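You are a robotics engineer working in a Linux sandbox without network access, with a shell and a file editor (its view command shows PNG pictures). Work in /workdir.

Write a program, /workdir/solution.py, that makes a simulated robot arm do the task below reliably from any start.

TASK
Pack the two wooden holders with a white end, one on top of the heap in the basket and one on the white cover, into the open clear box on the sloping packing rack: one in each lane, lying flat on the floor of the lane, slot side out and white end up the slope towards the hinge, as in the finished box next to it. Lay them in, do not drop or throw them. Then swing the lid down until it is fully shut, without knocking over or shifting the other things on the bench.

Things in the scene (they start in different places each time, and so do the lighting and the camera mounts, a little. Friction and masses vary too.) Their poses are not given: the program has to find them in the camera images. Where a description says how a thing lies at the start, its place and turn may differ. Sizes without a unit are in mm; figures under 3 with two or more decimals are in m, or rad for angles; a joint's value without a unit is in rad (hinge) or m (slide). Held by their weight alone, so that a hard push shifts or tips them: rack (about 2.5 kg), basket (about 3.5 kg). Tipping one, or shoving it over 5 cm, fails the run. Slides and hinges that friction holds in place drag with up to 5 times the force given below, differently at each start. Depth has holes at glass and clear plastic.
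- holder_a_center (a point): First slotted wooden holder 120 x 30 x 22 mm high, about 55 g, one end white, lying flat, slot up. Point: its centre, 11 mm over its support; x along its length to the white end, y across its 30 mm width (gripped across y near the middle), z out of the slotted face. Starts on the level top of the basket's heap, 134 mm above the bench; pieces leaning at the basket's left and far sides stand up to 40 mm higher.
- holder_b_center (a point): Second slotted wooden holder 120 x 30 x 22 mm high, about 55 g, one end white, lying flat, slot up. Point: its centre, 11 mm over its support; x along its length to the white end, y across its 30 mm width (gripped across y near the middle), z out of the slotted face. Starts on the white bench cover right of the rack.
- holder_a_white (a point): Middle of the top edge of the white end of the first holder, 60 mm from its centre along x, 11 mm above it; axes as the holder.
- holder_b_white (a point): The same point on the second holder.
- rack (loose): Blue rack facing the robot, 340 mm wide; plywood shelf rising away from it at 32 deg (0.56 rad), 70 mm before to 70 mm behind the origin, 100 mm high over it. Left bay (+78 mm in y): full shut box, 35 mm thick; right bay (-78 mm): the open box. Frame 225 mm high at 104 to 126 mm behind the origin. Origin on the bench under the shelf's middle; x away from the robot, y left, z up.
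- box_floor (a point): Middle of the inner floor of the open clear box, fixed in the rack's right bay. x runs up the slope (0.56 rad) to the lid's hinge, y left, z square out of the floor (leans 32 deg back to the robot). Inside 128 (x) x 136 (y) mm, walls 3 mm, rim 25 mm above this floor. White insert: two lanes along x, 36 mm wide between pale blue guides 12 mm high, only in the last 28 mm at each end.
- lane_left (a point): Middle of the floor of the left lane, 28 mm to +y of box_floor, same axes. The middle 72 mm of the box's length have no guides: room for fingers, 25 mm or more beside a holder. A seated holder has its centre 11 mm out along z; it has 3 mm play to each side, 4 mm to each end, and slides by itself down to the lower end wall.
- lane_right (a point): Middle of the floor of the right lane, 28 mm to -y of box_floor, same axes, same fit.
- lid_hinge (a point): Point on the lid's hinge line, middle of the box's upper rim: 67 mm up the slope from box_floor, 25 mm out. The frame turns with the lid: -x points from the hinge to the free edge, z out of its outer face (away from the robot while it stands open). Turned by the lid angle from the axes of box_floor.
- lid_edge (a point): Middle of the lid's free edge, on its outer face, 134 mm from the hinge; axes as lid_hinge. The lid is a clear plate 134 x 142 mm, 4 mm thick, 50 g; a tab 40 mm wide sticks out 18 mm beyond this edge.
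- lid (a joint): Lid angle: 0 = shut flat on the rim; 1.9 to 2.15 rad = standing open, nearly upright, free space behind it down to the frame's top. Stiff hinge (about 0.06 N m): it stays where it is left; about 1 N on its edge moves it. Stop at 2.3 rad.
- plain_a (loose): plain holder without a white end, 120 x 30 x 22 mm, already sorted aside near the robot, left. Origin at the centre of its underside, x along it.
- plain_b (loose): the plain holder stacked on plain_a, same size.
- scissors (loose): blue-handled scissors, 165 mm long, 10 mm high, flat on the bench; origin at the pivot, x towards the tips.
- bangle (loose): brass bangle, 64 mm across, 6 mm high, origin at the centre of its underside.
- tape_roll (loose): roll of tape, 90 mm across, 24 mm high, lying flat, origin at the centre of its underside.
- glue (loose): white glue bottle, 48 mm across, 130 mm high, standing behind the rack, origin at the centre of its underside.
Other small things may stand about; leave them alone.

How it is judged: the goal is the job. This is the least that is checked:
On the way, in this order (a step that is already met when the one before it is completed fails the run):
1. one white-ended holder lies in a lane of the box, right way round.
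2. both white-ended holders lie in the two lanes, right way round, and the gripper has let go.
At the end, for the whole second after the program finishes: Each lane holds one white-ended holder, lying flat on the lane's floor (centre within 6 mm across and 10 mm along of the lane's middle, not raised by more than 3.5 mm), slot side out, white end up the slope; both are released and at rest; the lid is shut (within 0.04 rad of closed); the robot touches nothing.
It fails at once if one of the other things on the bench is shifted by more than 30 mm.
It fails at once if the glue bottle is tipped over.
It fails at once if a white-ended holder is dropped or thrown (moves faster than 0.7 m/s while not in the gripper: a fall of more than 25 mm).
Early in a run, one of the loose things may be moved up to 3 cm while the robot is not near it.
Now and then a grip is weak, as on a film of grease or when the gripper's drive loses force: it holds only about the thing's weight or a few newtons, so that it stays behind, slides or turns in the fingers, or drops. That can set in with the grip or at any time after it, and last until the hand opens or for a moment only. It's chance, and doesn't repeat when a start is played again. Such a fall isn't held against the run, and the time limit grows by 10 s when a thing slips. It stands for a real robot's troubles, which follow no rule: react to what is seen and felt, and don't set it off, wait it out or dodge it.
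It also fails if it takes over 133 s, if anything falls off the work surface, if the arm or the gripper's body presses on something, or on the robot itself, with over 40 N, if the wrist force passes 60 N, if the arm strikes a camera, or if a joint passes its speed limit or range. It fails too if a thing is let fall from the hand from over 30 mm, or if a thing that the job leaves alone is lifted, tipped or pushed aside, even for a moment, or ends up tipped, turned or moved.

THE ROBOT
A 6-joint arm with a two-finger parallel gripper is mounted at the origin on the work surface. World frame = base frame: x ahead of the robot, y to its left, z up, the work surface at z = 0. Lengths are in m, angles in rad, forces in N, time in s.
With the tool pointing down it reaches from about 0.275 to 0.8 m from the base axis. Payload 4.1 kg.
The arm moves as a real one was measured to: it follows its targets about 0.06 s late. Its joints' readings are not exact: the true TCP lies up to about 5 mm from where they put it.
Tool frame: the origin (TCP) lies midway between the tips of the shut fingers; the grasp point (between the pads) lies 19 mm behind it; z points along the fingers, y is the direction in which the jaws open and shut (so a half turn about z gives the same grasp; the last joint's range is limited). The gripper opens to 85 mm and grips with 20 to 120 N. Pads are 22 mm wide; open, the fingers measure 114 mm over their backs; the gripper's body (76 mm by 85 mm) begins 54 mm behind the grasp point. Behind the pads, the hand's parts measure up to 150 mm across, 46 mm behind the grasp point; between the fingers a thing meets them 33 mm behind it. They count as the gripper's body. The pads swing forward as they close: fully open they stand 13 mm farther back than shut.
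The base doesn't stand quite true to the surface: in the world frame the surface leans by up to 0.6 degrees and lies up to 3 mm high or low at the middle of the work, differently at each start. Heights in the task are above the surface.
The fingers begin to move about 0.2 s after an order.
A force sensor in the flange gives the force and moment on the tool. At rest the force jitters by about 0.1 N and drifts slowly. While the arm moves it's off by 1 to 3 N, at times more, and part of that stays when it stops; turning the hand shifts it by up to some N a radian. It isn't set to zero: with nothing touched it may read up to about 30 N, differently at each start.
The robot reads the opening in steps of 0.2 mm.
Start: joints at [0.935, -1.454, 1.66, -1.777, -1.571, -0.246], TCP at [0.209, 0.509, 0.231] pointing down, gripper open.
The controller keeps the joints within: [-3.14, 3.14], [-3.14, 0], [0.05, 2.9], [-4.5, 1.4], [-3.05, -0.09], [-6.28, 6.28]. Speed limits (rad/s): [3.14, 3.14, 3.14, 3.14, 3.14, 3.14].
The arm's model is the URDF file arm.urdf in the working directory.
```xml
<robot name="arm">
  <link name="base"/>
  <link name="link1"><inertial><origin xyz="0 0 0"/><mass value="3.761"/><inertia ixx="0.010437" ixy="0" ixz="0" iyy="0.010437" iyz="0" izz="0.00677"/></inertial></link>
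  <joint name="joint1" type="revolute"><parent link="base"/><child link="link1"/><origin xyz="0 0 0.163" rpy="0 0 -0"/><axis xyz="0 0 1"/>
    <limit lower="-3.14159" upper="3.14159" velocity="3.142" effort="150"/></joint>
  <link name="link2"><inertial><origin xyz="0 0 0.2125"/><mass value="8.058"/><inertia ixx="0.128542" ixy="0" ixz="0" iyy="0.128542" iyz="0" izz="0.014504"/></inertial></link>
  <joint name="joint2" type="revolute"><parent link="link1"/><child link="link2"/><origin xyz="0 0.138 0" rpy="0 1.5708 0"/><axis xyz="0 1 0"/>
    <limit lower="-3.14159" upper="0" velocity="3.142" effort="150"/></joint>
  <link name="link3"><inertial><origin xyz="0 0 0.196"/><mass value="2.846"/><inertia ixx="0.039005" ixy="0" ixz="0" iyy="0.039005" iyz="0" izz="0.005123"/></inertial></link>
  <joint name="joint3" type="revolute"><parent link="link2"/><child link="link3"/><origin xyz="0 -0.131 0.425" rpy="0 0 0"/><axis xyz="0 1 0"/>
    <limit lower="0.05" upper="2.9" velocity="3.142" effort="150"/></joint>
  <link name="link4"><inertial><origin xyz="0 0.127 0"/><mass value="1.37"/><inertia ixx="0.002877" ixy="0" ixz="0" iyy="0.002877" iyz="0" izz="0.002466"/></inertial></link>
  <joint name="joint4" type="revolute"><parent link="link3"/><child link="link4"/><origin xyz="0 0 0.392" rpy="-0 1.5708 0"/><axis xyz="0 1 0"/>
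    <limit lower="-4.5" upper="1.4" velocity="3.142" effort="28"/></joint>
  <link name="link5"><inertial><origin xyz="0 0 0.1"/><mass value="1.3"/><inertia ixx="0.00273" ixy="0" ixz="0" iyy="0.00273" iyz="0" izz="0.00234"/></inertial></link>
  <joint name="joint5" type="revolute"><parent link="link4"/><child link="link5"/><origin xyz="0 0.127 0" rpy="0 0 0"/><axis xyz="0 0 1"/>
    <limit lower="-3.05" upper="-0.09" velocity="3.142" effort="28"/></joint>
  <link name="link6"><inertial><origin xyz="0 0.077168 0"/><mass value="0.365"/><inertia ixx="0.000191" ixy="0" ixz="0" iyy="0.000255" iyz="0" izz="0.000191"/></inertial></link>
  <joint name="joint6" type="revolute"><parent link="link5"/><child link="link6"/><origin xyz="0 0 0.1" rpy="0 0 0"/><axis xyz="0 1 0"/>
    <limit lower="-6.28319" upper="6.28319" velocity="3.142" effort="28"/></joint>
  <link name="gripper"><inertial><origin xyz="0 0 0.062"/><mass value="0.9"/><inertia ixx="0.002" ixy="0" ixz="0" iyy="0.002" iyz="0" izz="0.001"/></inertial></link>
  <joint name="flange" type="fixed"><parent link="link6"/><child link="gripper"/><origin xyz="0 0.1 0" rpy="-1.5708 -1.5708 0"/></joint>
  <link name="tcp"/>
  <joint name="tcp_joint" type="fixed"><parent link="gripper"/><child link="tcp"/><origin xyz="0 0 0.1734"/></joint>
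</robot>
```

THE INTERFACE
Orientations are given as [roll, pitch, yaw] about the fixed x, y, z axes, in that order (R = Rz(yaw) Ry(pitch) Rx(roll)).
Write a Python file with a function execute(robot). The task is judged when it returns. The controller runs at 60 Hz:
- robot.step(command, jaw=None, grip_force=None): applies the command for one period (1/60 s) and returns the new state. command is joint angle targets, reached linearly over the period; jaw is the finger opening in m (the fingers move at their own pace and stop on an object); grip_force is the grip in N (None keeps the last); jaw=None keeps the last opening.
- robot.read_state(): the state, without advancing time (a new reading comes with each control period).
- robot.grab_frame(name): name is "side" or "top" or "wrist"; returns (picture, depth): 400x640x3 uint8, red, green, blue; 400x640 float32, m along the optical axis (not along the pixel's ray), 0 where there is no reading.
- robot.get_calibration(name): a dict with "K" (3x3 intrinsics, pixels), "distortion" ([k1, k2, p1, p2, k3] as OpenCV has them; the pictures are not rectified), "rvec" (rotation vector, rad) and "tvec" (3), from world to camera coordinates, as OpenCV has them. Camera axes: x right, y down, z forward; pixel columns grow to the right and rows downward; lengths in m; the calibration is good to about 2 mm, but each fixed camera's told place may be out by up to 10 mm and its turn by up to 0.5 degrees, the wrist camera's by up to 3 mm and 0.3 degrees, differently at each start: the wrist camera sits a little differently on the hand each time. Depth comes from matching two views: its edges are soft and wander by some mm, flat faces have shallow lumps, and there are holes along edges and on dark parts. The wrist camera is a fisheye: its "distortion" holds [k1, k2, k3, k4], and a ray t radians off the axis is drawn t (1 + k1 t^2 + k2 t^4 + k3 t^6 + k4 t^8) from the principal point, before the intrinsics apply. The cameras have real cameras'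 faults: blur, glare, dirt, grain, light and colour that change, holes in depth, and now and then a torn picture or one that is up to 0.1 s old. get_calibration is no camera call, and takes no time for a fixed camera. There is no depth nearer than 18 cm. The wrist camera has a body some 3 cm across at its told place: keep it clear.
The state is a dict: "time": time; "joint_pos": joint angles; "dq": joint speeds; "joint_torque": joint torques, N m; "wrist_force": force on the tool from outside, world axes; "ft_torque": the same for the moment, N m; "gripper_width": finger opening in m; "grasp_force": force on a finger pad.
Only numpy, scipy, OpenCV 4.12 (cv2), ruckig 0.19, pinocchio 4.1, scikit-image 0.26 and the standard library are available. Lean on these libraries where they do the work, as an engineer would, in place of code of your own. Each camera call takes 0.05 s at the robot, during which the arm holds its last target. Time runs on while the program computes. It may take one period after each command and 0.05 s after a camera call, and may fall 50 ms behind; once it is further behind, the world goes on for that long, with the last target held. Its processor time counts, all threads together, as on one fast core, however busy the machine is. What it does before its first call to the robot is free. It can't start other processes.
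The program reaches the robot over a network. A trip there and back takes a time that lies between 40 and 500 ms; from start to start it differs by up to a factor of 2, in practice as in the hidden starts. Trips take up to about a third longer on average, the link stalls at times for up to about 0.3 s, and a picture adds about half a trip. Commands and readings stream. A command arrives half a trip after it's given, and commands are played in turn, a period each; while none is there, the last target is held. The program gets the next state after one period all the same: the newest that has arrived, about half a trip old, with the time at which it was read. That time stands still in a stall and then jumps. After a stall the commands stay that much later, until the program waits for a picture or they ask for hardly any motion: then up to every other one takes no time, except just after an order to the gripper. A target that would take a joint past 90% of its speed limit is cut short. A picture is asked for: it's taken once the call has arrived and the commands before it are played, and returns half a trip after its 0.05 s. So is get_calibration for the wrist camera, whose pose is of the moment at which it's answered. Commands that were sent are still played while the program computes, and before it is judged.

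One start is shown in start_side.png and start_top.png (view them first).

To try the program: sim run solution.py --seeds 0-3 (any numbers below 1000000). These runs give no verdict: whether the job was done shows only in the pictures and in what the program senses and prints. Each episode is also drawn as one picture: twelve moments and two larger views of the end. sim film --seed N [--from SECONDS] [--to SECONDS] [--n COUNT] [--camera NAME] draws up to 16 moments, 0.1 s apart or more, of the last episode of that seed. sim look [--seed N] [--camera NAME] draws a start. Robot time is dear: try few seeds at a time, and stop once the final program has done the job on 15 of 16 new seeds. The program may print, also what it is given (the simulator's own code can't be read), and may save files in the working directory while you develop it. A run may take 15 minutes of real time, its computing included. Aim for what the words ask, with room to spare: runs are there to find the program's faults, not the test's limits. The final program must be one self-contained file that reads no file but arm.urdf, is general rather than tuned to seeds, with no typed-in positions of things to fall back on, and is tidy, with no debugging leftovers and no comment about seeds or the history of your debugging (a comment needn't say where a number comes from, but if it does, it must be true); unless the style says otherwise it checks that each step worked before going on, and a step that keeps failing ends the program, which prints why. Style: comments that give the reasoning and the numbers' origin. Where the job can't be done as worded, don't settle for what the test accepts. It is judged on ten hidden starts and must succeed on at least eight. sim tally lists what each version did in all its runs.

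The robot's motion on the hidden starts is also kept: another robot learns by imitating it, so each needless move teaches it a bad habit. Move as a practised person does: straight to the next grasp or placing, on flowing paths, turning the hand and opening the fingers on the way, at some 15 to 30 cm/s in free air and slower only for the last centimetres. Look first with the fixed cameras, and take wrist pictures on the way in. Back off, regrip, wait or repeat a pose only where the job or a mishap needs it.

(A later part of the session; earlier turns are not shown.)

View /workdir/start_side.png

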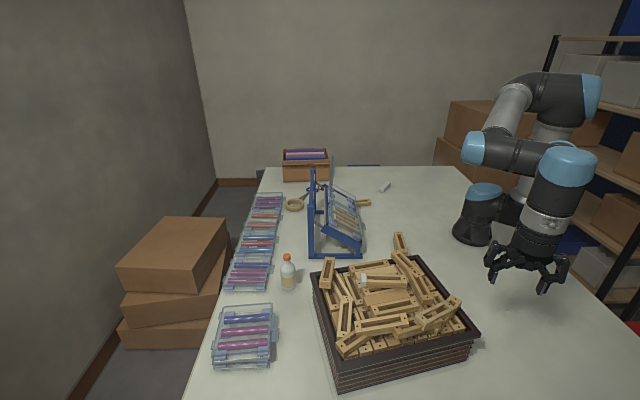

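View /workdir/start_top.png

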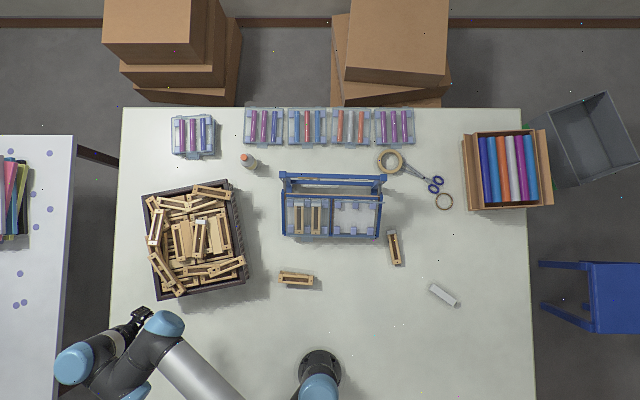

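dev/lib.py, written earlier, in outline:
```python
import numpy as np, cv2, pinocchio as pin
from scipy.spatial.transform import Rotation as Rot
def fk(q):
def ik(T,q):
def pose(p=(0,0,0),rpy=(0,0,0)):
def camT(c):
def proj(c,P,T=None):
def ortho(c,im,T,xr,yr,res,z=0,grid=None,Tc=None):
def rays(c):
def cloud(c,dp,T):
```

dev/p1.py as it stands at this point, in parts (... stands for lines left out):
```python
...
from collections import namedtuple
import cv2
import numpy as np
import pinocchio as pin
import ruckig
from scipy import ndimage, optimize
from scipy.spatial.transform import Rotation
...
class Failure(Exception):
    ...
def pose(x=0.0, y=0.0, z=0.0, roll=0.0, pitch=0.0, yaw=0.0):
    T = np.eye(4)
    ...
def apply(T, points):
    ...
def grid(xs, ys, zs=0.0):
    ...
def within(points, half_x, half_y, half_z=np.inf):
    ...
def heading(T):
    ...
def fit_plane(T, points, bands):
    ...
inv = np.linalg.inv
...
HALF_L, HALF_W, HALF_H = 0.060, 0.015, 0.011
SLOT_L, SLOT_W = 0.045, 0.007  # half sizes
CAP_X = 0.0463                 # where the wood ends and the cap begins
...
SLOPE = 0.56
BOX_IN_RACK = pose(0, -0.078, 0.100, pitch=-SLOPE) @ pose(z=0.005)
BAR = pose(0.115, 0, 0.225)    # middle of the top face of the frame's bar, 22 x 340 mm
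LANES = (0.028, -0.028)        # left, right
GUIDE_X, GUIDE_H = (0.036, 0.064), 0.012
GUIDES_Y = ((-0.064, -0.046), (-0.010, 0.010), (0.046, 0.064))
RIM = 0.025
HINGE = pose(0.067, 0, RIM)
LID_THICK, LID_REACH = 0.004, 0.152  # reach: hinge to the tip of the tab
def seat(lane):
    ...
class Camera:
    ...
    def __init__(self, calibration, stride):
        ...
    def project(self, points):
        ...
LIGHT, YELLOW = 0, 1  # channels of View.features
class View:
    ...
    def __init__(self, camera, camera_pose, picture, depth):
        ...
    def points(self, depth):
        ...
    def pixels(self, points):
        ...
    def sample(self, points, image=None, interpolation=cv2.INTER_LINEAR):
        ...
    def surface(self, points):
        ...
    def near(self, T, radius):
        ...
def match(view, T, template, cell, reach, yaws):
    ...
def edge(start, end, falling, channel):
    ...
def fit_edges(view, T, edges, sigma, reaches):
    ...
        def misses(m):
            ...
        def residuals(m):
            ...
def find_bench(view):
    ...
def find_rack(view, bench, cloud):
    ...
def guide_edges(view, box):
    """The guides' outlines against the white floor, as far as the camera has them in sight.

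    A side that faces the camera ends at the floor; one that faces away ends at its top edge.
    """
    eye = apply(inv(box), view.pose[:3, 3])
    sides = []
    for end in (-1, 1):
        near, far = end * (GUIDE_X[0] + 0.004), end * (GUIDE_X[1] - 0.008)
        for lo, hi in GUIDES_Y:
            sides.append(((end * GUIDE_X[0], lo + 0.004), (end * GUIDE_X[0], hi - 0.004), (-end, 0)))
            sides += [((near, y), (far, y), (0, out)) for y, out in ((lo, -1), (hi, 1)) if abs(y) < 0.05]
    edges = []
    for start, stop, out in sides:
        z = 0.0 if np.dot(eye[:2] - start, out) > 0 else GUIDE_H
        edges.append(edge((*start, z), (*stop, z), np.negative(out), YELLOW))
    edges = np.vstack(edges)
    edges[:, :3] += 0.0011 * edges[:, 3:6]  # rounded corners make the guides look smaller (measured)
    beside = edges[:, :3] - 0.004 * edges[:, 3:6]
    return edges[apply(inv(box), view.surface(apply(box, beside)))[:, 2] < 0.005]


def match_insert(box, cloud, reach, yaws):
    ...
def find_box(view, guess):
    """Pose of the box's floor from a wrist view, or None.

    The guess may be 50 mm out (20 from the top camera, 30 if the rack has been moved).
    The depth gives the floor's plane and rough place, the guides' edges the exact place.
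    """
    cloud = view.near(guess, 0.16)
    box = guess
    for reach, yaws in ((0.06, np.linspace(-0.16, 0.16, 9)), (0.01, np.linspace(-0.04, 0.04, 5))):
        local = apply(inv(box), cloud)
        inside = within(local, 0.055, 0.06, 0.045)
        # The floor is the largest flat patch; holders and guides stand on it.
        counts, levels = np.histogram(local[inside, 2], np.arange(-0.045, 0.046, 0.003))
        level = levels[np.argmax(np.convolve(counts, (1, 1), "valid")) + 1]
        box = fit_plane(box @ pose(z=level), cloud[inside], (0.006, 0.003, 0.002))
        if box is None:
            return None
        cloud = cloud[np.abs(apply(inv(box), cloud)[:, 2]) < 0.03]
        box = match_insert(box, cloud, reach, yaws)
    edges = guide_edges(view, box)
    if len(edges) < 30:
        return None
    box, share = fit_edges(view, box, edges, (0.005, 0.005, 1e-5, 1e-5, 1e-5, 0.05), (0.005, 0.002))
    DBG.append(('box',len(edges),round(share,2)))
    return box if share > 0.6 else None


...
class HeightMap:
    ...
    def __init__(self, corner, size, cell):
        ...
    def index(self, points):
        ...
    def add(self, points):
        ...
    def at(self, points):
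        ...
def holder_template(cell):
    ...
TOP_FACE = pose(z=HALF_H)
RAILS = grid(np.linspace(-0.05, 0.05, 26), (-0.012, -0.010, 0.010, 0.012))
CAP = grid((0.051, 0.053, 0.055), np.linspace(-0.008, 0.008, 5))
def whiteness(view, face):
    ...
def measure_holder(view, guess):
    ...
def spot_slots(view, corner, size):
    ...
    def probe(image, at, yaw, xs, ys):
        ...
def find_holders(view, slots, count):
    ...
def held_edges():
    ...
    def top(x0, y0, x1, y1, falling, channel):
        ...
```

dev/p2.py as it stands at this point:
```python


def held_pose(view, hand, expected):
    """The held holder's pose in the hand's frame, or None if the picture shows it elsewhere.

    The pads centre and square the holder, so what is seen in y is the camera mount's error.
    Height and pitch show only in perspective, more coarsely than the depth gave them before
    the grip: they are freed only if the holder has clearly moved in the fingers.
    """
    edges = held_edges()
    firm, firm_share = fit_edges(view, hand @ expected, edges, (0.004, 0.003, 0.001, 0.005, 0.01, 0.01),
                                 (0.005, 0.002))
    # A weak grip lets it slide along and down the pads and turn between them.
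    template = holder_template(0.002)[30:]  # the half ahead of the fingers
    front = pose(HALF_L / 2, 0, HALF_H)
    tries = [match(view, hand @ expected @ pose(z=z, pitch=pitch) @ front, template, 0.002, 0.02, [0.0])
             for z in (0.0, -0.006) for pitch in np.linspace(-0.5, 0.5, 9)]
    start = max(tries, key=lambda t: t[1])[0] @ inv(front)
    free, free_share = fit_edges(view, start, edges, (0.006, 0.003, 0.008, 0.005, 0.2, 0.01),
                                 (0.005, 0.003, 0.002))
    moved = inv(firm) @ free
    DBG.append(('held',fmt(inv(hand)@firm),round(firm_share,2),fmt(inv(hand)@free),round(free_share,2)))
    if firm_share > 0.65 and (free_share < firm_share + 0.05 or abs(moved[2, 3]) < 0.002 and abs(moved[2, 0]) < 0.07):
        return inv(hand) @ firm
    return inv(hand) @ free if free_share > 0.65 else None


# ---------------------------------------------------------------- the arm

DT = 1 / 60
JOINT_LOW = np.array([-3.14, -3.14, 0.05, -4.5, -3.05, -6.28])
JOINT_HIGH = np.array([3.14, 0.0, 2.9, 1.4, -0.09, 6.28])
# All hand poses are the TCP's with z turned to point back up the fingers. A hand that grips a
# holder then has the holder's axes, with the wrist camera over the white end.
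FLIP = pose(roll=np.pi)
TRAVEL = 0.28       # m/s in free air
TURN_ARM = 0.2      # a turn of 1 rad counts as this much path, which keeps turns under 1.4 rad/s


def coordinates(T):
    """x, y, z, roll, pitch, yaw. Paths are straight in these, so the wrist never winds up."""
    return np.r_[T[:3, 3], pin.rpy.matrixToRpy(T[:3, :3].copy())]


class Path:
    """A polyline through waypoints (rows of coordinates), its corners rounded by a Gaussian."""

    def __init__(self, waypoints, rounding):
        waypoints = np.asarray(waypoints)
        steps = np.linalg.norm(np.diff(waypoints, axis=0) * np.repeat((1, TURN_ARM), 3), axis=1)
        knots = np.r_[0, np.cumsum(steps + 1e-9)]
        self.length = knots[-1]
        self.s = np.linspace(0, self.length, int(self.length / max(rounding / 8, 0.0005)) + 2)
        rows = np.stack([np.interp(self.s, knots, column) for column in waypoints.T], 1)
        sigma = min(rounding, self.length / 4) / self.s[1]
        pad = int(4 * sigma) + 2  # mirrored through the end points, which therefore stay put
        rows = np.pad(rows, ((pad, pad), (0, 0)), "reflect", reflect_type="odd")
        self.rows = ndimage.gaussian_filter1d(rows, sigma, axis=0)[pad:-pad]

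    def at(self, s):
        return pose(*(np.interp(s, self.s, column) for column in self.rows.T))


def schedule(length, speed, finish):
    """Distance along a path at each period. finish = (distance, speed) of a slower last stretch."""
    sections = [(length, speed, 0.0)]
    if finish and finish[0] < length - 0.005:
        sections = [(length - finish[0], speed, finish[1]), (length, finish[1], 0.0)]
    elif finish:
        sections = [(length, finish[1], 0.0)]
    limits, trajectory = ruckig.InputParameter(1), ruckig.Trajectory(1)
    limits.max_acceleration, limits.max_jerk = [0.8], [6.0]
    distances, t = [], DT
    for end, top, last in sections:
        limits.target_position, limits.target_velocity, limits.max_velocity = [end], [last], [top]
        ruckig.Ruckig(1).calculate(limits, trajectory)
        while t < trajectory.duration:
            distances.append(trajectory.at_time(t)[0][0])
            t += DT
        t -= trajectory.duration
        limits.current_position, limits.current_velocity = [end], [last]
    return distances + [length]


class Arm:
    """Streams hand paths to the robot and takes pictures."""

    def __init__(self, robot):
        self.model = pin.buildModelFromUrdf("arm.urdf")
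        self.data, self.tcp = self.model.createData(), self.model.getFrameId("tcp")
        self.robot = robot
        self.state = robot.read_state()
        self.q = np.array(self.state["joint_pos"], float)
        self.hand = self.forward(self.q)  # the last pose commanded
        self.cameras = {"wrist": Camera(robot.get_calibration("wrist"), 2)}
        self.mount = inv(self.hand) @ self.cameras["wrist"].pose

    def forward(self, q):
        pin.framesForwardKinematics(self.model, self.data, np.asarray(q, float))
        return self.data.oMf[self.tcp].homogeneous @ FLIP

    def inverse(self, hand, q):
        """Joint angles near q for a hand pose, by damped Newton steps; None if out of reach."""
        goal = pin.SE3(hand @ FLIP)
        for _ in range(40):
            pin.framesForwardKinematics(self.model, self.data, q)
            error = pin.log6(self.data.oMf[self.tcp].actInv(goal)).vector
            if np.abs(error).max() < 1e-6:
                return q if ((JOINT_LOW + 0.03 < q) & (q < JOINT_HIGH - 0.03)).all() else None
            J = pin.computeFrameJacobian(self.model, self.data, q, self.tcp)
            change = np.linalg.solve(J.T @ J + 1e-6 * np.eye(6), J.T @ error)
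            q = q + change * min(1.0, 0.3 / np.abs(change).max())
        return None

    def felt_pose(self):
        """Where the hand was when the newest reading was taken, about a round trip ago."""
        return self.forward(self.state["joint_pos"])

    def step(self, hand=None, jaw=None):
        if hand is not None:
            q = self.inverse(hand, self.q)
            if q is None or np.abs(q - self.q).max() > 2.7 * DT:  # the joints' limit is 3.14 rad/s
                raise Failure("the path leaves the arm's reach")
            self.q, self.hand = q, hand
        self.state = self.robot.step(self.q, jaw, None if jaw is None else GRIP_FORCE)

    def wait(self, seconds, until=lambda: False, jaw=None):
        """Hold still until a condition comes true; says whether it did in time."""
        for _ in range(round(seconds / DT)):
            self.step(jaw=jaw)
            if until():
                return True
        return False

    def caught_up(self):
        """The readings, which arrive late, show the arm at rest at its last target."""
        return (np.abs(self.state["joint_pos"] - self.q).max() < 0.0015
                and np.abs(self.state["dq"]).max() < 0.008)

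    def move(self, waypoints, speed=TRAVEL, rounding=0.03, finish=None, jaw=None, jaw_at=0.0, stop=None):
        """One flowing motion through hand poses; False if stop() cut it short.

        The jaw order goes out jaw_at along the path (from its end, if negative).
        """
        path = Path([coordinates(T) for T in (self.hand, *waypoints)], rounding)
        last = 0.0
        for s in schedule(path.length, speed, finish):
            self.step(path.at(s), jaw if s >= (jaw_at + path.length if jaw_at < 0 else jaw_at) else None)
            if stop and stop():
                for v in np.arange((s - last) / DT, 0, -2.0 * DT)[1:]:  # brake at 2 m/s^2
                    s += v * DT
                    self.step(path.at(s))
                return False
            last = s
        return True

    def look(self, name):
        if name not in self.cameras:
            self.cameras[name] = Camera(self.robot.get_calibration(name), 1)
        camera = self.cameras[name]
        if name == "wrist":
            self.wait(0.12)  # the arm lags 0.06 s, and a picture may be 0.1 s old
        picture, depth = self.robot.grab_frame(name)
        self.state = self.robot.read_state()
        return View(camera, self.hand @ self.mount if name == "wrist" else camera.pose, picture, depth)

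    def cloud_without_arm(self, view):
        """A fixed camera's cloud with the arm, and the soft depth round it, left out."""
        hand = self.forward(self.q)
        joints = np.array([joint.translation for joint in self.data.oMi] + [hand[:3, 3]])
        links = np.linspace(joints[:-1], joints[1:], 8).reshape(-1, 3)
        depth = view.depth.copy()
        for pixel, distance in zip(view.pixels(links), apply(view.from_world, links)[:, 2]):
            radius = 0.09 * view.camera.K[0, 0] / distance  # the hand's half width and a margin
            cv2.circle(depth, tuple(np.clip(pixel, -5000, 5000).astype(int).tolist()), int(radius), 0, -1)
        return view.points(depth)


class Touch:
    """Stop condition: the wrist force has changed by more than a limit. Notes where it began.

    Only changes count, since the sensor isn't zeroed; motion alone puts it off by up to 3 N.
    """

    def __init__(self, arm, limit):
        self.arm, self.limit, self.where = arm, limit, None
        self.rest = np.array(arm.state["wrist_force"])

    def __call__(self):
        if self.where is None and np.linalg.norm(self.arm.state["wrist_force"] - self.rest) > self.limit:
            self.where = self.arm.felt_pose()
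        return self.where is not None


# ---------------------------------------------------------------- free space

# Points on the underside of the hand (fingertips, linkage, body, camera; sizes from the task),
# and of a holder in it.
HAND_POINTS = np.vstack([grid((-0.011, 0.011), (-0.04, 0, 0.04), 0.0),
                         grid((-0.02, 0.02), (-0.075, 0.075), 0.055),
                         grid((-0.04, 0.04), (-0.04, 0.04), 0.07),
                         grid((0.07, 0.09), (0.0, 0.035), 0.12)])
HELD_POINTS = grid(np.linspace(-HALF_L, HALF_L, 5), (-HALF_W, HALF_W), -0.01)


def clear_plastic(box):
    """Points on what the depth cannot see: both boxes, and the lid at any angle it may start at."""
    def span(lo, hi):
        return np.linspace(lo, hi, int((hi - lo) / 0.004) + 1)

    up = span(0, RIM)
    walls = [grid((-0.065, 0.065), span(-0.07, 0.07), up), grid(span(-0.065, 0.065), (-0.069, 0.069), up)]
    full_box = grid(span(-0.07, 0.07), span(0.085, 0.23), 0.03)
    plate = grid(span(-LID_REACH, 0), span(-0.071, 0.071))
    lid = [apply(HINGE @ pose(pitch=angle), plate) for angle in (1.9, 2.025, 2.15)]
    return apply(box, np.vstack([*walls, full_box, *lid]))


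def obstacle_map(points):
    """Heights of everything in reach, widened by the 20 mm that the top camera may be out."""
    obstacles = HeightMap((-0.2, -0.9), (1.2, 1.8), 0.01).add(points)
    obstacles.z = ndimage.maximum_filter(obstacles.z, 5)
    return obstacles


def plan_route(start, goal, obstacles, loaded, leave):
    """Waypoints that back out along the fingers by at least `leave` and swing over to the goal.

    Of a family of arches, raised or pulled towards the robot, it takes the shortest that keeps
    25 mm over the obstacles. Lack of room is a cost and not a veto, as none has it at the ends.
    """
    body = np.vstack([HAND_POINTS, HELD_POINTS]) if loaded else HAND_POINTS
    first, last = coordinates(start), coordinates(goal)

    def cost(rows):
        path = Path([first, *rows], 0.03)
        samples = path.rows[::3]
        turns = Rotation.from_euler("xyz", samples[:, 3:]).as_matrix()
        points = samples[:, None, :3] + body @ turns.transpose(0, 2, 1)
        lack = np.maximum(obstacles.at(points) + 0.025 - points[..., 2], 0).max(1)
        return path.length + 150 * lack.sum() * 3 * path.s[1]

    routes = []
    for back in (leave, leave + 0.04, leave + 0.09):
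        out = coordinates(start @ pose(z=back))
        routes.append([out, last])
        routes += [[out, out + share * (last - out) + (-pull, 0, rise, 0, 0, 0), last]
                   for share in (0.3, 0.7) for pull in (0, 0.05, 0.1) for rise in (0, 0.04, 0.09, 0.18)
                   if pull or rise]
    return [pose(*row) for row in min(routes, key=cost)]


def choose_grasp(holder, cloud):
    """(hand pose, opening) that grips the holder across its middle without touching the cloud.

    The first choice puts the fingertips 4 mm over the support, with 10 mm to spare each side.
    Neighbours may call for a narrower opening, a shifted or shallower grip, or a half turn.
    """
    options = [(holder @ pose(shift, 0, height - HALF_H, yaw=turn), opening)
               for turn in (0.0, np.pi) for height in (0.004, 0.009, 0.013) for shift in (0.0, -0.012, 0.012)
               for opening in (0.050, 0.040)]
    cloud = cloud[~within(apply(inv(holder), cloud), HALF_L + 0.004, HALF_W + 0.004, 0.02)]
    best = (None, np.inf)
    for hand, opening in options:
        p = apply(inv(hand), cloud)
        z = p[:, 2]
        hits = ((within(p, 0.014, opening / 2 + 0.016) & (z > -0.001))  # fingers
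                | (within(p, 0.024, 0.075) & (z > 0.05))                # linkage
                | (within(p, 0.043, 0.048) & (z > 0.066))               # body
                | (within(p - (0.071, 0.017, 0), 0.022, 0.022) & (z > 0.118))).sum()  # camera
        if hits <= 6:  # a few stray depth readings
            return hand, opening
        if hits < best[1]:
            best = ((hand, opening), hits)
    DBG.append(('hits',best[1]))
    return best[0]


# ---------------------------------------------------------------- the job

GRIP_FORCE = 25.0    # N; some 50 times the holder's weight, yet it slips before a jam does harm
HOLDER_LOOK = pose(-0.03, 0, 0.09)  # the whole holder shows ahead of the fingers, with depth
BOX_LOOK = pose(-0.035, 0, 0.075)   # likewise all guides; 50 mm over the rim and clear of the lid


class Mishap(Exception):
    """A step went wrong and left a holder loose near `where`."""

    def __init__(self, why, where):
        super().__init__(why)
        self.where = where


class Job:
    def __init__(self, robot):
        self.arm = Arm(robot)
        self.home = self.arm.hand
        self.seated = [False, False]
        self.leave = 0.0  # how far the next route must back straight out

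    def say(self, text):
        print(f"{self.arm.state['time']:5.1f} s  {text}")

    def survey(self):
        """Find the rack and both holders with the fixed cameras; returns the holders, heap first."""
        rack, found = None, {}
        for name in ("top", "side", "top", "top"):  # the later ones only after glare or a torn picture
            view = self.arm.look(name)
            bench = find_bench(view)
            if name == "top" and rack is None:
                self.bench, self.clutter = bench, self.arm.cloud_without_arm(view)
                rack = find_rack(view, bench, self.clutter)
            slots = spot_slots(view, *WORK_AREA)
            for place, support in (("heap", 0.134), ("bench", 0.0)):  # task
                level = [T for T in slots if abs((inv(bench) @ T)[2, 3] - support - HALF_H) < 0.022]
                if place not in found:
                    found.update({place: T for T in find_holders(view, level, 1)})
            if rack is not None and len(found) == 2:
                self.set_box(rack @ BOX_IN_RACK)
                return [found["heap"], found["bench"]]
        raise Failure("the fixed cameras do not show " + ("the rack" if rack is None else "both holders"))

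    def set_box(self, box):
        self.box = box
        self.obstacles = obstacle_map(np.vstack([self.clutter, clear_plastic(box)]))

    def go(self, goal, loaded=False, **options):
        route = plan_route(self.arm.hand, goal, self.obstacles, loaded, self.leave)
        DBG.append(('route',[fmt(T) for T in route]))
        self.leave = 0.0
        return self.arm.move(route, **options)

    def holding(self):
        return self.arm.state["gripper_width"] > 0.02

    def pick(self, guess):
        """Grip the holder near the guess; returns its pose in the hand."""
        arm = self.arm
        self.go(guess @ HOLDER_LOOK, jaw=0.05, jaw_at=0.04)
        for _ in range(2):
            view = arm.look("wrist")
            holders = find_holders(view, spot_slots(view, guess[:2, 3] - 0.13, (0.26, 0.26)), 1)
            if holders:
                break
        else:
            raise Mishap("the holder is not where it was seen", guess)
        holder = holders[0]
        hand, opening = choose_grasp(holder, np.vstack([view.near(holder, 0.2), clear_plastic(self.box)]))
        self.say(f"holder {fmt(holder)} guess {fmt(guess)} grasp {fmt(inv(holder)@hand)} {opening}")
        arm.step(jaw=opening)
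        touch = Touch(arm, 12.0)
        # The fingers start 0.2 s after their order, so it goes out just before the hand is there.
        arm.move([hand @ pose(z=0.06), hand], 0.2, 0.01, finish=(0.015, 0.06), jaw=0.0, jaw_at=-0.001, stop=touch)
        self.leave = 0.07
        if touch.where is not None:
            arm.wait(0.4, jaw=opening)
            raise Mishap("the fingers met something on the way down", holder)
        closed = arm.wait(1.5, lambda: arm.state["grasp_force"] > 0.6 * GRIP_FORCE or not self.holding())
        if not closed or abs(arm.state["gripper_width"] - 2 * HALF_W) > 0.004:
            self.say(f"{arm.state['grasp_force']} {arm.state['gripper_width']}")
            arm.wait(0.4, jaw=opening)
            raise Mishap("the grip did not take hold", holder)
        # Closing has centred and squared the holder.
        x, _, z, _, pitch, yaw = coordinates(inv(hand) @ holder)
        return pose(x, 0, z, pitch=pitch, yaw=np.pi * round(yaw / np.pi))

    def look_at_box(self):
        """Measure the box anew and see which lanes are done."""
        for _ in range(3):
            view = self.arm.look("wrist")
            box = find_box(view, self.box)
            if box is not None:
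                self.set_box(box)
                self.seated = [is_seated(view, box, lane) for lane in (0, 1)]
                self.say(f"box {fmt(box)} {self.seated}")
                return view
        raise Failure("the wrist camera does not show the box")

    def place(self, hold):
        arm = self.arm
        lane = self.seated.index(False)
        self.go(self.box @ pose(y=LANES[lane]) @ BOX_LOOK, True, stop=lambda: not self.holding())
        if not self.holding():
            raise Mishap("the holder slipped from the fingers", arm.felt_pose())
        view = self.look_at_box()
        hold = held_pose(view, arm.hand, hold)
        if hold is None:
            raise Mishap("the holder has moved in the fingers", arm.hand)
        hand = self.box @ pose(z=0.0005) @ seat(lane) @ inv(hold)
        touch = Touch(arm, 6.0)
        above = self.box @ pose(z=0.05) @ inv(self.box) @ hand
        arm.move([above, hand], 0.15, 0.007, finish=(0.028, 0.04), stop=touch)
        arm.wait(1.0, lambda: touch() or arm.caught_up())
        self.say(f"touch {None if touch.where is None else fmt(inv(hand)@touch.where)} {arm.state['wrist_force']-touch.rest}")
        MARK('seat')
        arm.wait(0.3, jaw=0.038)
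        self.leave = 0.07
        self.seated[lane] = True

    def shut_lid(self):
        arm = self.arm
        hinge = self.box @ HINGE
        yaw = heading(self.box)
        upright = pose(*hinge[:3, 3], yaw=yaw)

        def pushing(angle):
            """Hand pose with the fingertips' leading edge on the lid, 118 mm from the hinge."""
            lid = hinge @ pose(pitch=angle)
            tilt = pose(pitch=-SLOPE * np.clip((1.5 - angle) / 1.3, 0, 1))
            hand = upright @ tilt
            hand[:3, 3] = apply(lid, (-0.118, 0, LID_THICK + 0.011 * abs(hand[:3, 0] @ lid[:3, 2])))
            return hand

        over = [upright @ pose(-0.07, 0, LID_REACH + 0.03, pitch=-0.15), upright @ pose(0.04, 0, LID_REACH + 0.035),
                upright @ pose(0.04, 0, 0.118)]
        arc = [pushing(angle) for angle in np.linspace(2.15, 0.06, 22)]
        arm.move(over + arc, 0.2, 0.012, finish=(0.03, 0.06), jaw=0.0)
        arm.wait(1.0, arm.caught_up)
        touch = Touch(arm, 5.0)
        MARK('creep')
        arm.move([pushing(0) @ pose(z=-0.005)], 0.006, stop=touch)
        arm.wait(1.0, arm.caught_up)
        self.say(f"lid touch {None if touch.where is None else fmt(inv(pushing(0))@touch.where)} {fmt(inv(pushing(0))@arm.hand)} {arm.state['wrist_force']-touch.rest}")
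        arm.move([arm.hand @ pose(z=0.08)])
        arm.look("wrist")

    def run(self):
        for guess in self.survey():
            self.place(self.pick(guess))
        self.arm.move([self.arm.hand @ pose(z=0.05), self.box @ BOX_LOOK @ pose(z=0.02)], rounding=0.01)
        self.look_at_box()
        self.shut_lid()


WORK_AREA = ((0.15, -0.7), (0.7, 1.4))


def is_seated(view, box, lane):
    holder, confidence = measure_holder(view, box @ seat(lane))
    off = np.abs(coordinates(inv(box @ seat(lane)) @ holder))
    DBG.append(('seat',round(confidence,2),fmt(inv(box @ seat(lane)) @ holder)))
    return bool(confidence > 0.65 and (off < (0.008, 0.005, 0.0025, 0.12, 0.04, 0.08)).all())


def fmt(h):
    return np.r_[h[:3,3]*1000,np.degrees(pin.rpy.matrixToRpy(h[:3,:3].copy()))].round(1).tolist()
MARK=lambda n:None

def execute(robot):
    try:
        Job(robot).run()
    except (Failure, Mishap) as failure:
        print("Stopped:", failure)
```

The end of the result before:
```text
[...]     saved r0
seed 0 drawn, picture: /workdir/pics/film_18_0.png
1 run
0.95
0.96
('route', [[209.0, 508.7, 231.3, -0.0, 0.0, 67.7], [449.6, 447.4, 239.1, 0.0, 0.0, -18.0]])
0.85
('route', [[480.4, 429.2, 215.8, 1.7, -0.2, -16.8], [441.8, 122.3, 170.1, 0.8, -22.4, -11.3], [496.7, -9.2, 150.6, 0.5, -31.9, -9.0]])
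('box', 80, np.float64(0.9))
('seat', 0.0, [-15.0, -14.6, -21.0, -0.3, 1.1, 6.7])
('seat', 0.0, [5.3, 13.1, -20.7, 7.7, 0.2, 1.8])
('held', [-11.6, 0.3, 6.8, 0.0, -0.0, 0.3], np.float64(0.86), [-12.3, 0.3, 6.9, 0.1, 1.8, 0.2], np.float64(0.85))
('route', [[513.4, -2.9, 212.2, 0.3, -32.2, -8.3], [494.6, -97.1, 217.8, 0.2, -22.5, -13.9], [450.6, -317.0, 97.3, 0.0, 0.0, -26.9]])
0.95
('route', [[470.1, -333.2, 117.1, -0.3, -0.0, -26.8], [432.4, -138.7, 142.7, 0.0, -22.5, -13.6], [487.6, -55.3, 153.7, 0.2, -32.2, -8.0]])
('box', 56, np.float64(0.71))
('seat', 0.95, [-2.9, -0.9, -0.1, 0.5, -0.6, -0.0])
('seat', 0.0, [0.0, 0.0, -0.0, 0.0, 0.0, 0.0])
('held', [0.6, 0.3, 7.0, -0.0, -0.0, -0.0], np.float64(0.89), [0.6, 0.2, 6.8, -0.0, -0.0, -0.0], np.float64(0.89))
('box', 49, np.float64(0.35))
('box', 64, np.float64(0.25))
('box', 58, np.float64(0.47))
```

```bash
cd /workdir; cat > dev/fr.py <<'E'
import pickle,sys,cv2,numpy as np
d=pickle.load(open(f'data/r{sys.argv[1]}.pkl','rb'))
ims=[]
for k,f in enumerate(d['frames']):
    if len(sys.argv)>2 and str(k) not in sys.argv[2:]: continue
    im=f[1][...,::-1].copy(); cv2.putText(im,f'{k} {f[4]:.1f}',(5,20),0,.6,(0,0,255),2); ims.append(im)
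ims+=[ims[0]*0]*(-len(ims)%3)
cv2.imwrite('pics/a.png',np.vstack([np.hstack(ims[i:i+3]) for i in range(0,len(ims),3)]))
E
python3 dev/fr.py 0 1 2 3 5 6 7
```

View /workdir/pics/a.png

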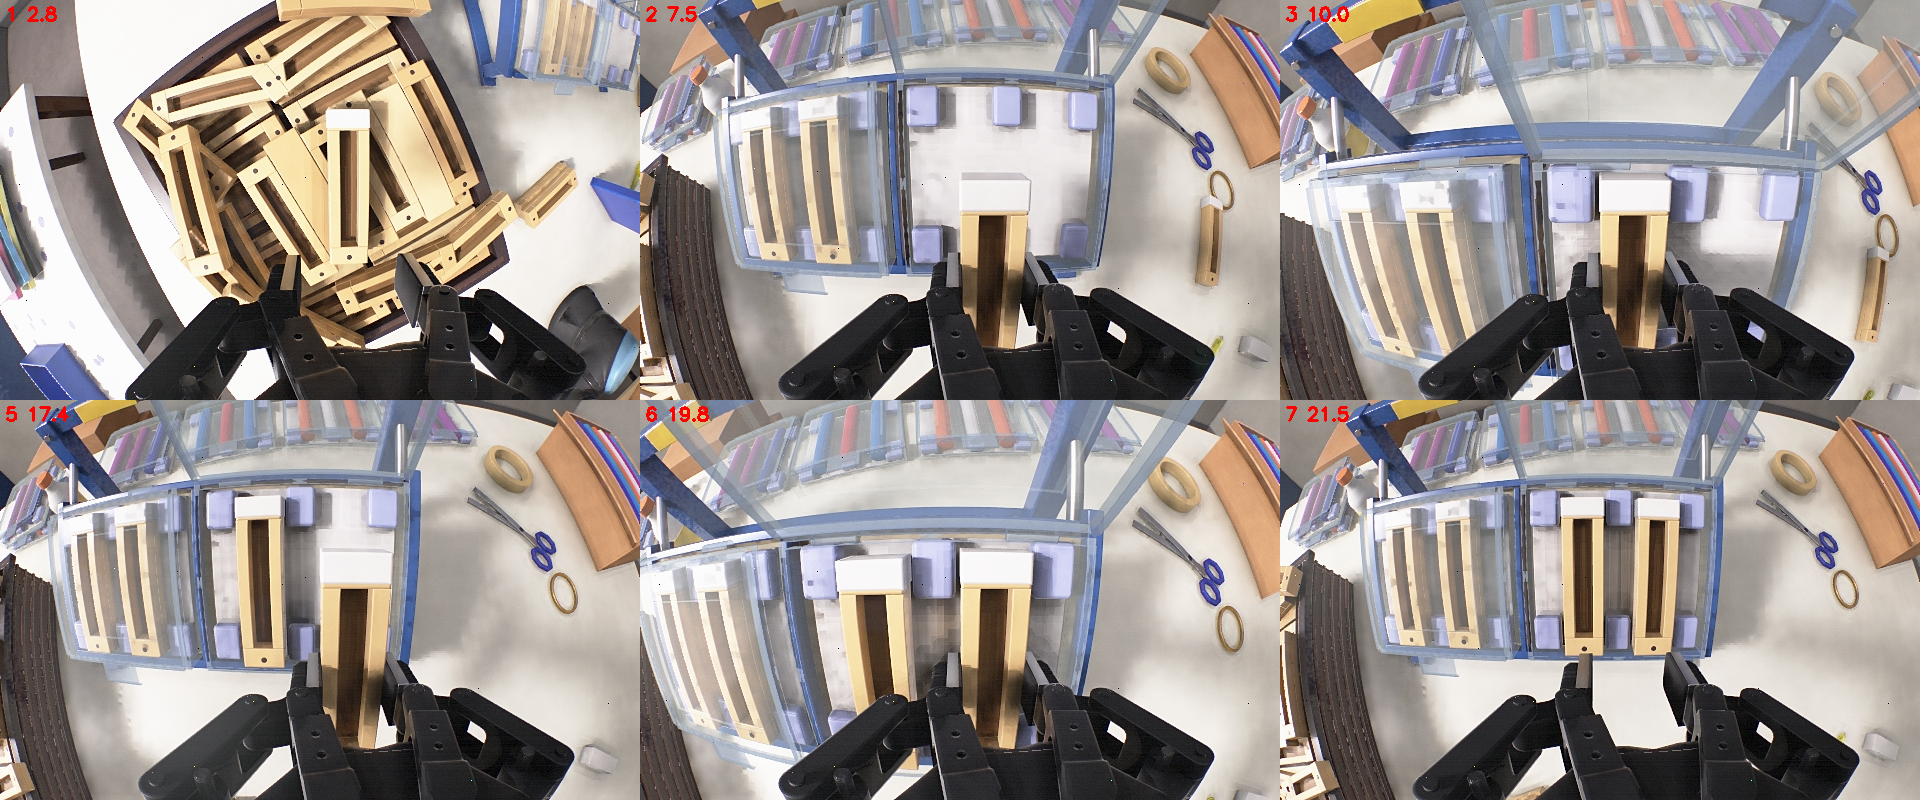

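```bash
cd /workdir; python3 - <<'E'
s=open('dev/p1.py').read()
s=s.replace('''    beside = edges[:, :3] - 0.004 * edges[:, 3:6]
    return edges[apply(inv(box), view.surface(apply(box, beside)))[:, 2] < 0.005]''','''    for distance in (0.005, 0.01):  # bare floor beside them, so no holder's edge is taken for theirs
        beside = edges[:, :3] * (1, 1, 0) - distance * edges[:, 3:6]
        edges = edges[apply(inv(box), view.surface(apply(box, beside)))[:, 2] < 0.005]
        if len(edges) < 30:
            return None
    return edges''').replace('''    if len(edges) < 30:
        return None
    box, share''','''    if edges is None:
        return None
    box, share''')
open('dev/p1.py','w').write(s)
s=open('dev/p2.py').read()
s=s.replace('''    options = [(holder @ pose(shift''','''    x, y, z, roll, pitch, yaw = coordinates(holder)
    if abs(roll) < 0.07:  # as much as the depth can be wrong across so narrow a face
        holder = pose(x, y, z, 0, pitch, yaw)
    options = [(holder @ pose(shift''').replace("(z > -0.001))  # fingers","(z > 0))  # fingers")
s=s.replace('''        self.look_at_box()
        self.shut_lid()''','''        view=self.arm.look('wrist'); print([is_seated(view, self.box, lane) for lane in (0, 1)])
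        self.shut_lid()''')
open('dev/p2.py','w').write(s)
E
cat dev/p1.py dev/p2.py dev/rec.py > dev/try.py; sim run dev/try.py --seeds 1; cat > dev/lg.py <<'E'
import pickle,sys,numpy as np
sys.path.insert(0,'dev')
from lib import fk
d=pickle.load(open(f'data/r{sys.argv[1]}.pkl','rb'))
a,b=float(sys.argv[2]),float(sys.argv[3]); st=int(sys.argv[4]) if len(sys.argv)>4 else 4
for q,j,s in [l for l in d['log'] if a<=l[2]['time']<=b][::st]:
    print('%.2f'%s['time'],(fk(q)[:3,3]*1000).round(1),(fk(s['joint_pos'])[:3,3]*1000).round(1),s['wrist_force'].round(1),j,round(s['gripper_width']*1000,1),round(s['grasp_force'],1))
E
python3 -c "
import pickle
for d in pickle.load(open('data/r1.pkl','rb'))['dbg']: print(d)"; python3 dev/lg.py 1 22 30 5
```

```text
seed 1: ran (33.62 s, 0.39 s of it while the program computed)
  peaks (forces smoothed over 0.04 s; joint_speed as a share of its limit): {'wrist_N': 23.23, 'joint_speed': 0.34}
  printed:
      3.4 s  holder [452.3, 370.3, 148.0, 1.0, 0.1, 8.3] guess [446.3, 381.3, 146.8, 0.0, -0.0, 9.1] grasp [0.0, -0.1, -7.0, -1.0, 0.0, 0.0] 0.05
      8.6 s  box [549.3, -114.4, 106.9, -0.4, -31.6, 8.0] [False, False]
     10.7 s  touch None [ 0.68546668 -0.06527811 -0.49097716]
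     14.2 s  holder [493.0, -359.5, 14.2, -0.8, 0.5, 1.7] guess [488.2, -343.6, 7.3, 0.0, -0.0, 3.1] grasp [0.0, 0.1, -7.0, 0.8, 0.0, 0.0] 0.05
     18.4 s  box [548.4, -114.4, 106.2, -0.1, -31.5, 7.7] [True, False]
     20.5 s  touch None [ 0.371806    1.33331913 -0.25790569]
    [True, True]
     30.6 s  lid touch [0.2, -0.1, -0.4, -0.0, 0.0, -0.0] [0.1, 0.0, -3.3, 0.0, 0.0, 0.0] [-8.14151434  0.29382482 20.24516841]
    saved r1
seed 1 drawn, picture: /workdir/pics/film_19_1.png
1 run
0.91
0.93
('route', [[209.0, 508.7, 231.3, -0.0, -0.0, 67.7], [416.6, 376.5, 236.8, 0.0, -0.0, 9.1]])
0.92
('route', [[452.5, 370.3, 251.0, 0.0, 0.1, 8.3], [373.1, 65.3, 220.8, 0.4, -22.0, 7.3], [481.9, -65.4, 150.7, 0.6, -31.5, 6.9]])
('box', 92, np.float64(0.96))
('seat', 0.0, [0.0, -0.0, 0.0, 0.0, 0.0, 0.0])
('seat', -0.0, [5.6, 17.1, -21.5, 1.6, -0.3, 3.7])
('held', [-0.2, 3.3, 6.8, 0.0, -0.0, 0.2], np.float64(1.0), [0.1, 3.2, 6.3, 0.1, -1.3, 0.3], np.float64(1.0))
('route', [[507.3, -94.9, 170.5, -0.2, -31.6, 7.8], [442.6, -170.0, 148.6, -0.1, -22.1, 6.4], [458.3, -345.3, 97.3, 0.0, -0.0, 3.1]])
0.91
('route', [[493.5, -359.4, 77.2, 0.0, 0.5, 1.7], [440.8, -297.0, 139.8, -0.1, -9.2, 3.6], [484.6, -151.3, 152.6, -0.4, -31.6, 8.0]])
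('box', 46, np.float64(0.98))
('seat', 0.91, [-4.0, -0.1, -0.3, -0.5, -0.2, 0.0])
('seat', 0.0, [0.0, 0.0, 0.0, -0.0, -0.0, 0.0])
('held', [0.1, 3.2, 7.0, -0.0, -0.0, -0.0], np.float64(1.0), [0.1, 3.2, 7.2, -0.0, 0.2, -0.0], np.float64(1.0))
('seat', 0.91, [-2.9, 0.0, -0.3, 0.2, -0.3, -0.0])
('seat', 0.93, [-2.0, 1.2, -0.3, 0.8, 0.2, 0.0])
22.02 [ 483.4 -131.   164.8] [ 547.3 -146.   114.2] [-5.9 -4.7 -5.4] None 38.0 0.0
22.07 [ 474.4 -127.   167.5] [ 544.1 -146.4  119.5] [-4.2 -4.6 -4.6] None 38.0 0.0
22.18 [ 470.4 -125.2  168.7] [ 534.4 -147.6  135.4] [-5.3 -4.1 -4.8] None 38.0 0.0
22.27 [ 469.7 -124.9  168.9] [ 522.9 -147.1  149.8] [-2.6 -5.8 -2.7] None 38.0 0.0
22.35 [ 469.7 -124.9  168.9] [ 506.6 -141.4  158.2] [-6.8 -6.2 -2.1] None 38.0 0.0
23.03 [ 469.7 -124.9  168.9] [ 469.7 -124.9  168.9] [-5.6 -4.6 -3.9] 0.0 38.0 0.0
23.12 [ 470.1 -124.8  170.3] [ 469.7 -124.9  168.9] [-5.7 -4.5 -3.4] 0.0 38.0 0.0
23.18 [ 471.7 -124.6  175.7] [ 469.7 -124.9  168.9] [-5.6 -4.4 -3.7] 0.0 38.0 0.0
23.29 [ 474.8 -124.2  185.9] [ 469.7 -124.9  168.9] [-5.4 -4.6 -3.6] 0.0 38.0 0.0
23.38 [ 478.9 -123.7  199.6] [ 469.7 -124.9  168.9] [-5.6 -4.7 -3.4] 0.0 38.0 0.0
23.45 [ 483.4 -123.1  214.2] [ 469.7 -124.9  168.9] [-5.7 -4.2 -3.5] 0.0 38.0 0.0
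23.53 [ 487.8 -122.5  228.8] [ 469.8 -124.8  169.4] [-5.9 -4.6 -4.5] 0.0 38.0 0.0
23.62 [ 492.2 -121.9  243.4] [ 470.8 -124.6  173.1] [-6.7 -5.9 -4.8] 0.0 35.5 0.0
23.71 [ 496.6 -121.3  258.1] [ 473.4 -124.3  181.6] [-6.4 -5.2 -5.3] 0.0 23.4 0.0
23.79 [ 501.  -120.7  272.7] [ 477.3 -123.9  194.4] [-5.8 -6.1 -3.5] 0.0 10.9 0.0
23.88 [ 505.5 -120.2  287.3] [ 481.8 -123.3  209.1] [-6.3 -3.9 -3.7] 0.0 0.5 0.0
23.96 [ 509.9 -119.6  301.9] [ 486.3 -122.7  223.8] [-5.3 -3.8 -3.7] 0.0 0.0 0.0
24.04 [ 514.3 -119.   316.5] [ 490.7 -122.1  238.5] [-5.1 -3.9 -3.7] 0.0 0.0 0.0
24.12 [ 519.1 -118.3  330.7] [ 495.1 -121.5  253.1] [-6.  -5.3 -2.8] 0.0 0.0 0.0
24.19 [ 527.  -117.3  341.1] [ 498.7 -121.1  264.8] [-5.5 -5.3 -1.7] 0.0 0.0 0.0
24.29 [ 540.3 -115.5  345. ] [ 504.  -120.4  282.3] [-4.1 -4.9 -2.2] 0.0 0.0 0.0
24.38 [ 556.  -113.3  346. ] [ 508.4 -119.8  296.9] [-5.  -4.7 -2.9] 0.0 0.0 0.0
24.45 [ 571.9 -111.2  346.7] [ 512.4 -119.2  310.1] [-4.8 -5.5 -1.8] 0.0 0.0 0.0
24.54 [ 587.8 -109.   347.5] [ 517.4 -118.6  326. ] [-4.6 -5.7 -3.9] 0.0 0.0 0.0
24.61 [ 603.7 -106.8  348.2] [ 522.4 -118.   336.2] [-5.7 -4.3 -1.6] 0.0 0.0 0.0
24.69 [ 618.8 -104.8  348. ] [ 532.1 -116.7  343.7] [-6.7 -3.8 -2. ] 0.0 0.0 0.0
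24.77 [ 628.8 -103.4  342.3] [ 545.8 -114.8  345.9] [-3.9 -4.3 -3.4] 0.0 0.0 0.0
24.88 [ 631.5 -103.1  328.6] [ 564.8 -112.2  346.6] [-5.3 -4.9 -1.7] 0.0 0.0 0.0
24.96 [ 631.7 -103.   312.2] [ 580.7 -110.   347.2] [-4.5 -4.9 -3.5] 0.0 0.0 0.0
25.04 [ 631.1 -103.1  296.1] [ 596.6 -107.8  347.9] [-5.  -4.8 -1.6] 0.0 0.0 0.0
25.12 [ 626.1 -103.7  284.4] [ 610.8 -105.9  348.4] [-3.4 -5.1 -0.2] 0.0 0.0 0.0
25.20 [ 613.3 -105.4  280.8] [ 624.2 -104.2  346.2] [-2.8 -4.3  0.2] 0.0 0.0 0.0
25.29 [ 597.1 -107.5  280.8] [ 631.2 -103.2  335.2] [-2.9 -4.5  0.6] 0.0 0.0 0.0
25.38 [ 580.7 -109.7  280.1] [ 632.  -103.   319.4] [-5.3 -3.7 -1.7] 0.0 0.0 0.0
25.45 [ 564.5 -111.9  277.3] [ 631.7 -103.1  304.6] [-4.3 -5.3 -2. ] 0.0 0.0 0.0
25.54 [ 549.  -114.   272.3] [ 628.9 -103.3  288.6] [-3.  -5.1 -4.6] 0.0 0.0 0.0
25.62 [ 534.8 -115.9  265.5] [ 619.3 -104.5  281. ] [-2.4 -5.  -3.7] 0.0 0.0 0.0
25.71 [ 522.6 -117.6  257.6] [ 604.3 -106.5  280.1] [-2.6 -5.7 -2.5] 0.0 0.0 0.0
25.77 [ 512.2 -119.   248.8] [ 592.9 -108.1  280.5] [-4.9 -3.6 -2.3] 0.0 0.0 0.0
25.88 [ 502.9 -120.3  238.9] [ 571.8 -110.9  278.9] [-1.3 -3.3 -1.7] 0.0 0.0 0.6
25.94 [ 494.8 -121.4  228. ] [ 559.1 -112.7  275.8] [-2.  -4.8 -1.2] 0.0 0.0 0.6
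26.03 [ 488.1 -122.3  216.3] [ 542.6 -114.9  269.5] [-2.1 -5.1 -1.2] 0.0 0.0 0.5
26.12 [ 482.7 -123.1  203.8] [ 529.4 -116.7  262.1] [-3.  -4.9 -2.7] 0.0 0.0 0.5
26.21 [ 478.7 -123.6  190.8] [ 517.  -118.4  252.9] [-1.2 -3.6 -2. ] 0.0 0.0 0.5
26.29 [ 476.3 -124.   177.4] [ 507.1 -119.7  243.6] [-3.  -4.6 -2. ] 0.0 0.0 0.5
26.37 [ 475.4 -124.1  163.9] [ 499.3 -120.8  234.2] [-4.7 -4.2 -2.1] 0.0 0.0 0.5
26.44 [ 475.9 -124.1  151.8] [ 492.5 -121.7  224.1] [-4.4 -3.9 -2. ] 0.0 0.0 0.5
26.54 [ 477.  -124.   143.5] [ 485.1 -122.8  209.6] [-5.4 -5.1 -2.4] 0.0 0.0 0.5
26.62 [ 478.  -123.8  138.6] [ 480.9 -123.4  198.1] [-4.5 -4.3 -2.9] 0.0 0.0 0.4
26.69 [ 479.  -123.7  134.3] [ 478.1 -123.8  187.3] [-6.4 -4.4 -0. ] 0.0 -0.0 0.4
26.79 [ 480.1 -123.6  130. ] [ 476.  -124.1  171.5] [-6.1 -4.4 -1.6] 0.0 0.0 0.4
26.88 [ 481.5 -123.4  125.6] [ 475.6 -124.2  158.2] [-7.  -4.  -2.3] 0.0 0.0 0.4
26.95 [ 483.  -123.2  121.2] [ 476.2 -124.   148.4] [-6.2 -3.8 -2.4] 0.0 0.0 0.4
27.04 [ 484.6 -123.   116.6] [ 477.3 -123.9  140.9] [-5.8 -4.  -1.4] 0.0 0.0 0.4
27.12 [ 486.1 -122.8  112.6] [ 478.3 -123.8  136.5] [-6.8 -5.3 -1.8] 0.0 -0.0 0.4
27.20 [ 486.7 -122.7  111.2] [ 479.4 -123.7  132.8] [-6.5 -4.6 -2.5] 0.0 -0.0 0.4
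27.26 [ 486.7 -122.7  111.2] [ 480.2 -123.6  129.8] [-6.9 -4.7 -2.4] None -0.0 0.4
27.34 [ 486.7 -122.7  111.2] [ 481.6 -123.4  125.4] [-5.8 -4.3 -2.5] None -0.0 0.4
27.45 [ 486.7 -122.7  111.2] [ 483.6 -123.1  119.6] [-5.9 -4.1 -3.6] None -0.0 0.4
27.54 [ 486.7 -122.7  111.2] [ 485.4 -122.9  114.8] [-5.  -4.8 -2.2] None -0.0 0.4
27.62 [ 486.7 -122.7  111.2] [ 486.4 -122.8  111.7] [-5.6 -4.9 -2.7] None 0.0 0.4
27.71 [ 486.7 -122.7  111.2] [ 486.7 -122.7  111.2] [-5.8 -4.8 -2.4] None 0.0 0.3
27.79 [ 486.8 -122.7  110.9] [ 486.7 -122.7  111.2] [-6.1 -4.6 -2.4] None 0.0 0.2
27.88 [ 487.1 -122.7  110.5] [ 486.7 -122.7  111.2] [-6.4 -4.7 -3.1] None 0.0 0.1
27.94 [ 487.3 -122.6  110.1] [ 486.7 -122.7  111.2] [-6.  -4.4 -2.7] None 0.0 0.1
28.00 [ 487.6 -122.6  109.6] [ 486.7 -122.7  111.2] [-6.3 -4.8 -2.6] None 0.0 0.1
28.12 [ 487.8 -122.6  109.2] [ 486.7 -122.7  111.2] [-6.2 -4.9 -3. ] None 0.0 0.1
28.21 [ 488.1 -122.6  108.8] [ 486.8 -122.7  111. ] [-6.3 -4.3 -2.4] None 0.0 0.4
28.29 [ 488.3 -122.5  108.3] [ 487.1 -122.7  110.6] [-6.2 -5.3 -2.5] None 0.0 0.4
28.35 [ 488.5 -122.5  107.9] [ 487.2 -122.7  110.3] [-6.2 -5.  -2.7] None 0.0 0.4
28.45 [ 488.8 -122.5  107.5] [ 487.5 -122.6  109.8] [-6.7 -5.3 -2.7] None 0.0 0.4
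28.54 [ 489.  -122.4  107. ] [ 487.7 -122.6  109.4] [-6.9 -6.  -2.7] None 0.0 0.4
28.62 [ 489.3 -122.4  106.6] [ 487.9 -122.6  109. ] [-6.8 -5.1 -3.1] None 0.0 0.4
28.71 [ 489.5 -122.4  106.1] [ 488.1 -122.6  108.6] [-7.2 -5.2 -3.6] None 0.0 0.4
28.77 [ 489.8 -122.3  105.7] [ 488.3 -122.5  108.2] [-7.1 -5.6 -3.4] None 0.0 0.4
28.86 [ 490.  -122.3  105.3] [ 488.5 -122.5  107.8] [-7.  -5.1 -3.1] None 0.0 0.4
28.96 [ 490.3 -122.3  104.8] [ 488.8 -122.5  107.3] [-6.7 -5.  -3.5] None 0.0 0.4
29.04 [ 490.5 -122.2  104.4] [ 489.1 -122.4  106.8] [-6.7 -4.7 -3.5] None 0.0 0.4
29.12 [ 490.7 -122.2  104. ] [ 489.3 -122.4  106.4] [-6.7 -4.2 -3.7] None 0.0 0.4
29.21 [ 491.  -122.2  103.5] [ 489.6 -122.4  106. ] [-6.7 -4.4 -3.7] None 0.0 0.4
29.29 [ 491.2 -122.1  103.1] [ 489.8 -122.3  105.5] [-7.4 -4.9 -3.4] None 0.0 0.4
29.38 [ 491.5 -122.1  102.7] [ 490.1 -122.3  105.1] [-7.4 -4.2 -3.1] None 0.0 0.4
29.46 [ 491.7 -122.1  102.2] [ 490.3 -122.3  104.7] [-7.  -4.9 -3.1] None 0.0 0.4
29.53 [ 492.  -122.   101.8] [ 490.5 -122.3  104.3] [-7.7 -4.8 -2.2] None 0.0 1.1
29.62 [ 492.1 -122.   101.6] [ 490.8 -122.3  104. ] [-11.2  -4.6   2.9] None 0.0 4.0
29.71 [ 492.1 -122.   101.6] [ 491.3 -122.4  103.9] [-11.5  -4.5   6.7] None 0.0 5.7
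29.78 [ 492.1 -122.   101.6] [ 491.7 -122.4  103.7] [-12.8  -4.5   9.2] None 0.0 7.1
29.86 [ 492.1 -122.   101.6] [ 492.  -122.5  103.6] [-12.9  -4.5  12.3] None 0.0 8.4
29.96 [ 492.1 -122.   101.6] [ 492.5 -122.5  103.4] [-13.7  -4.3  15.6] None 0.0 10.2
```

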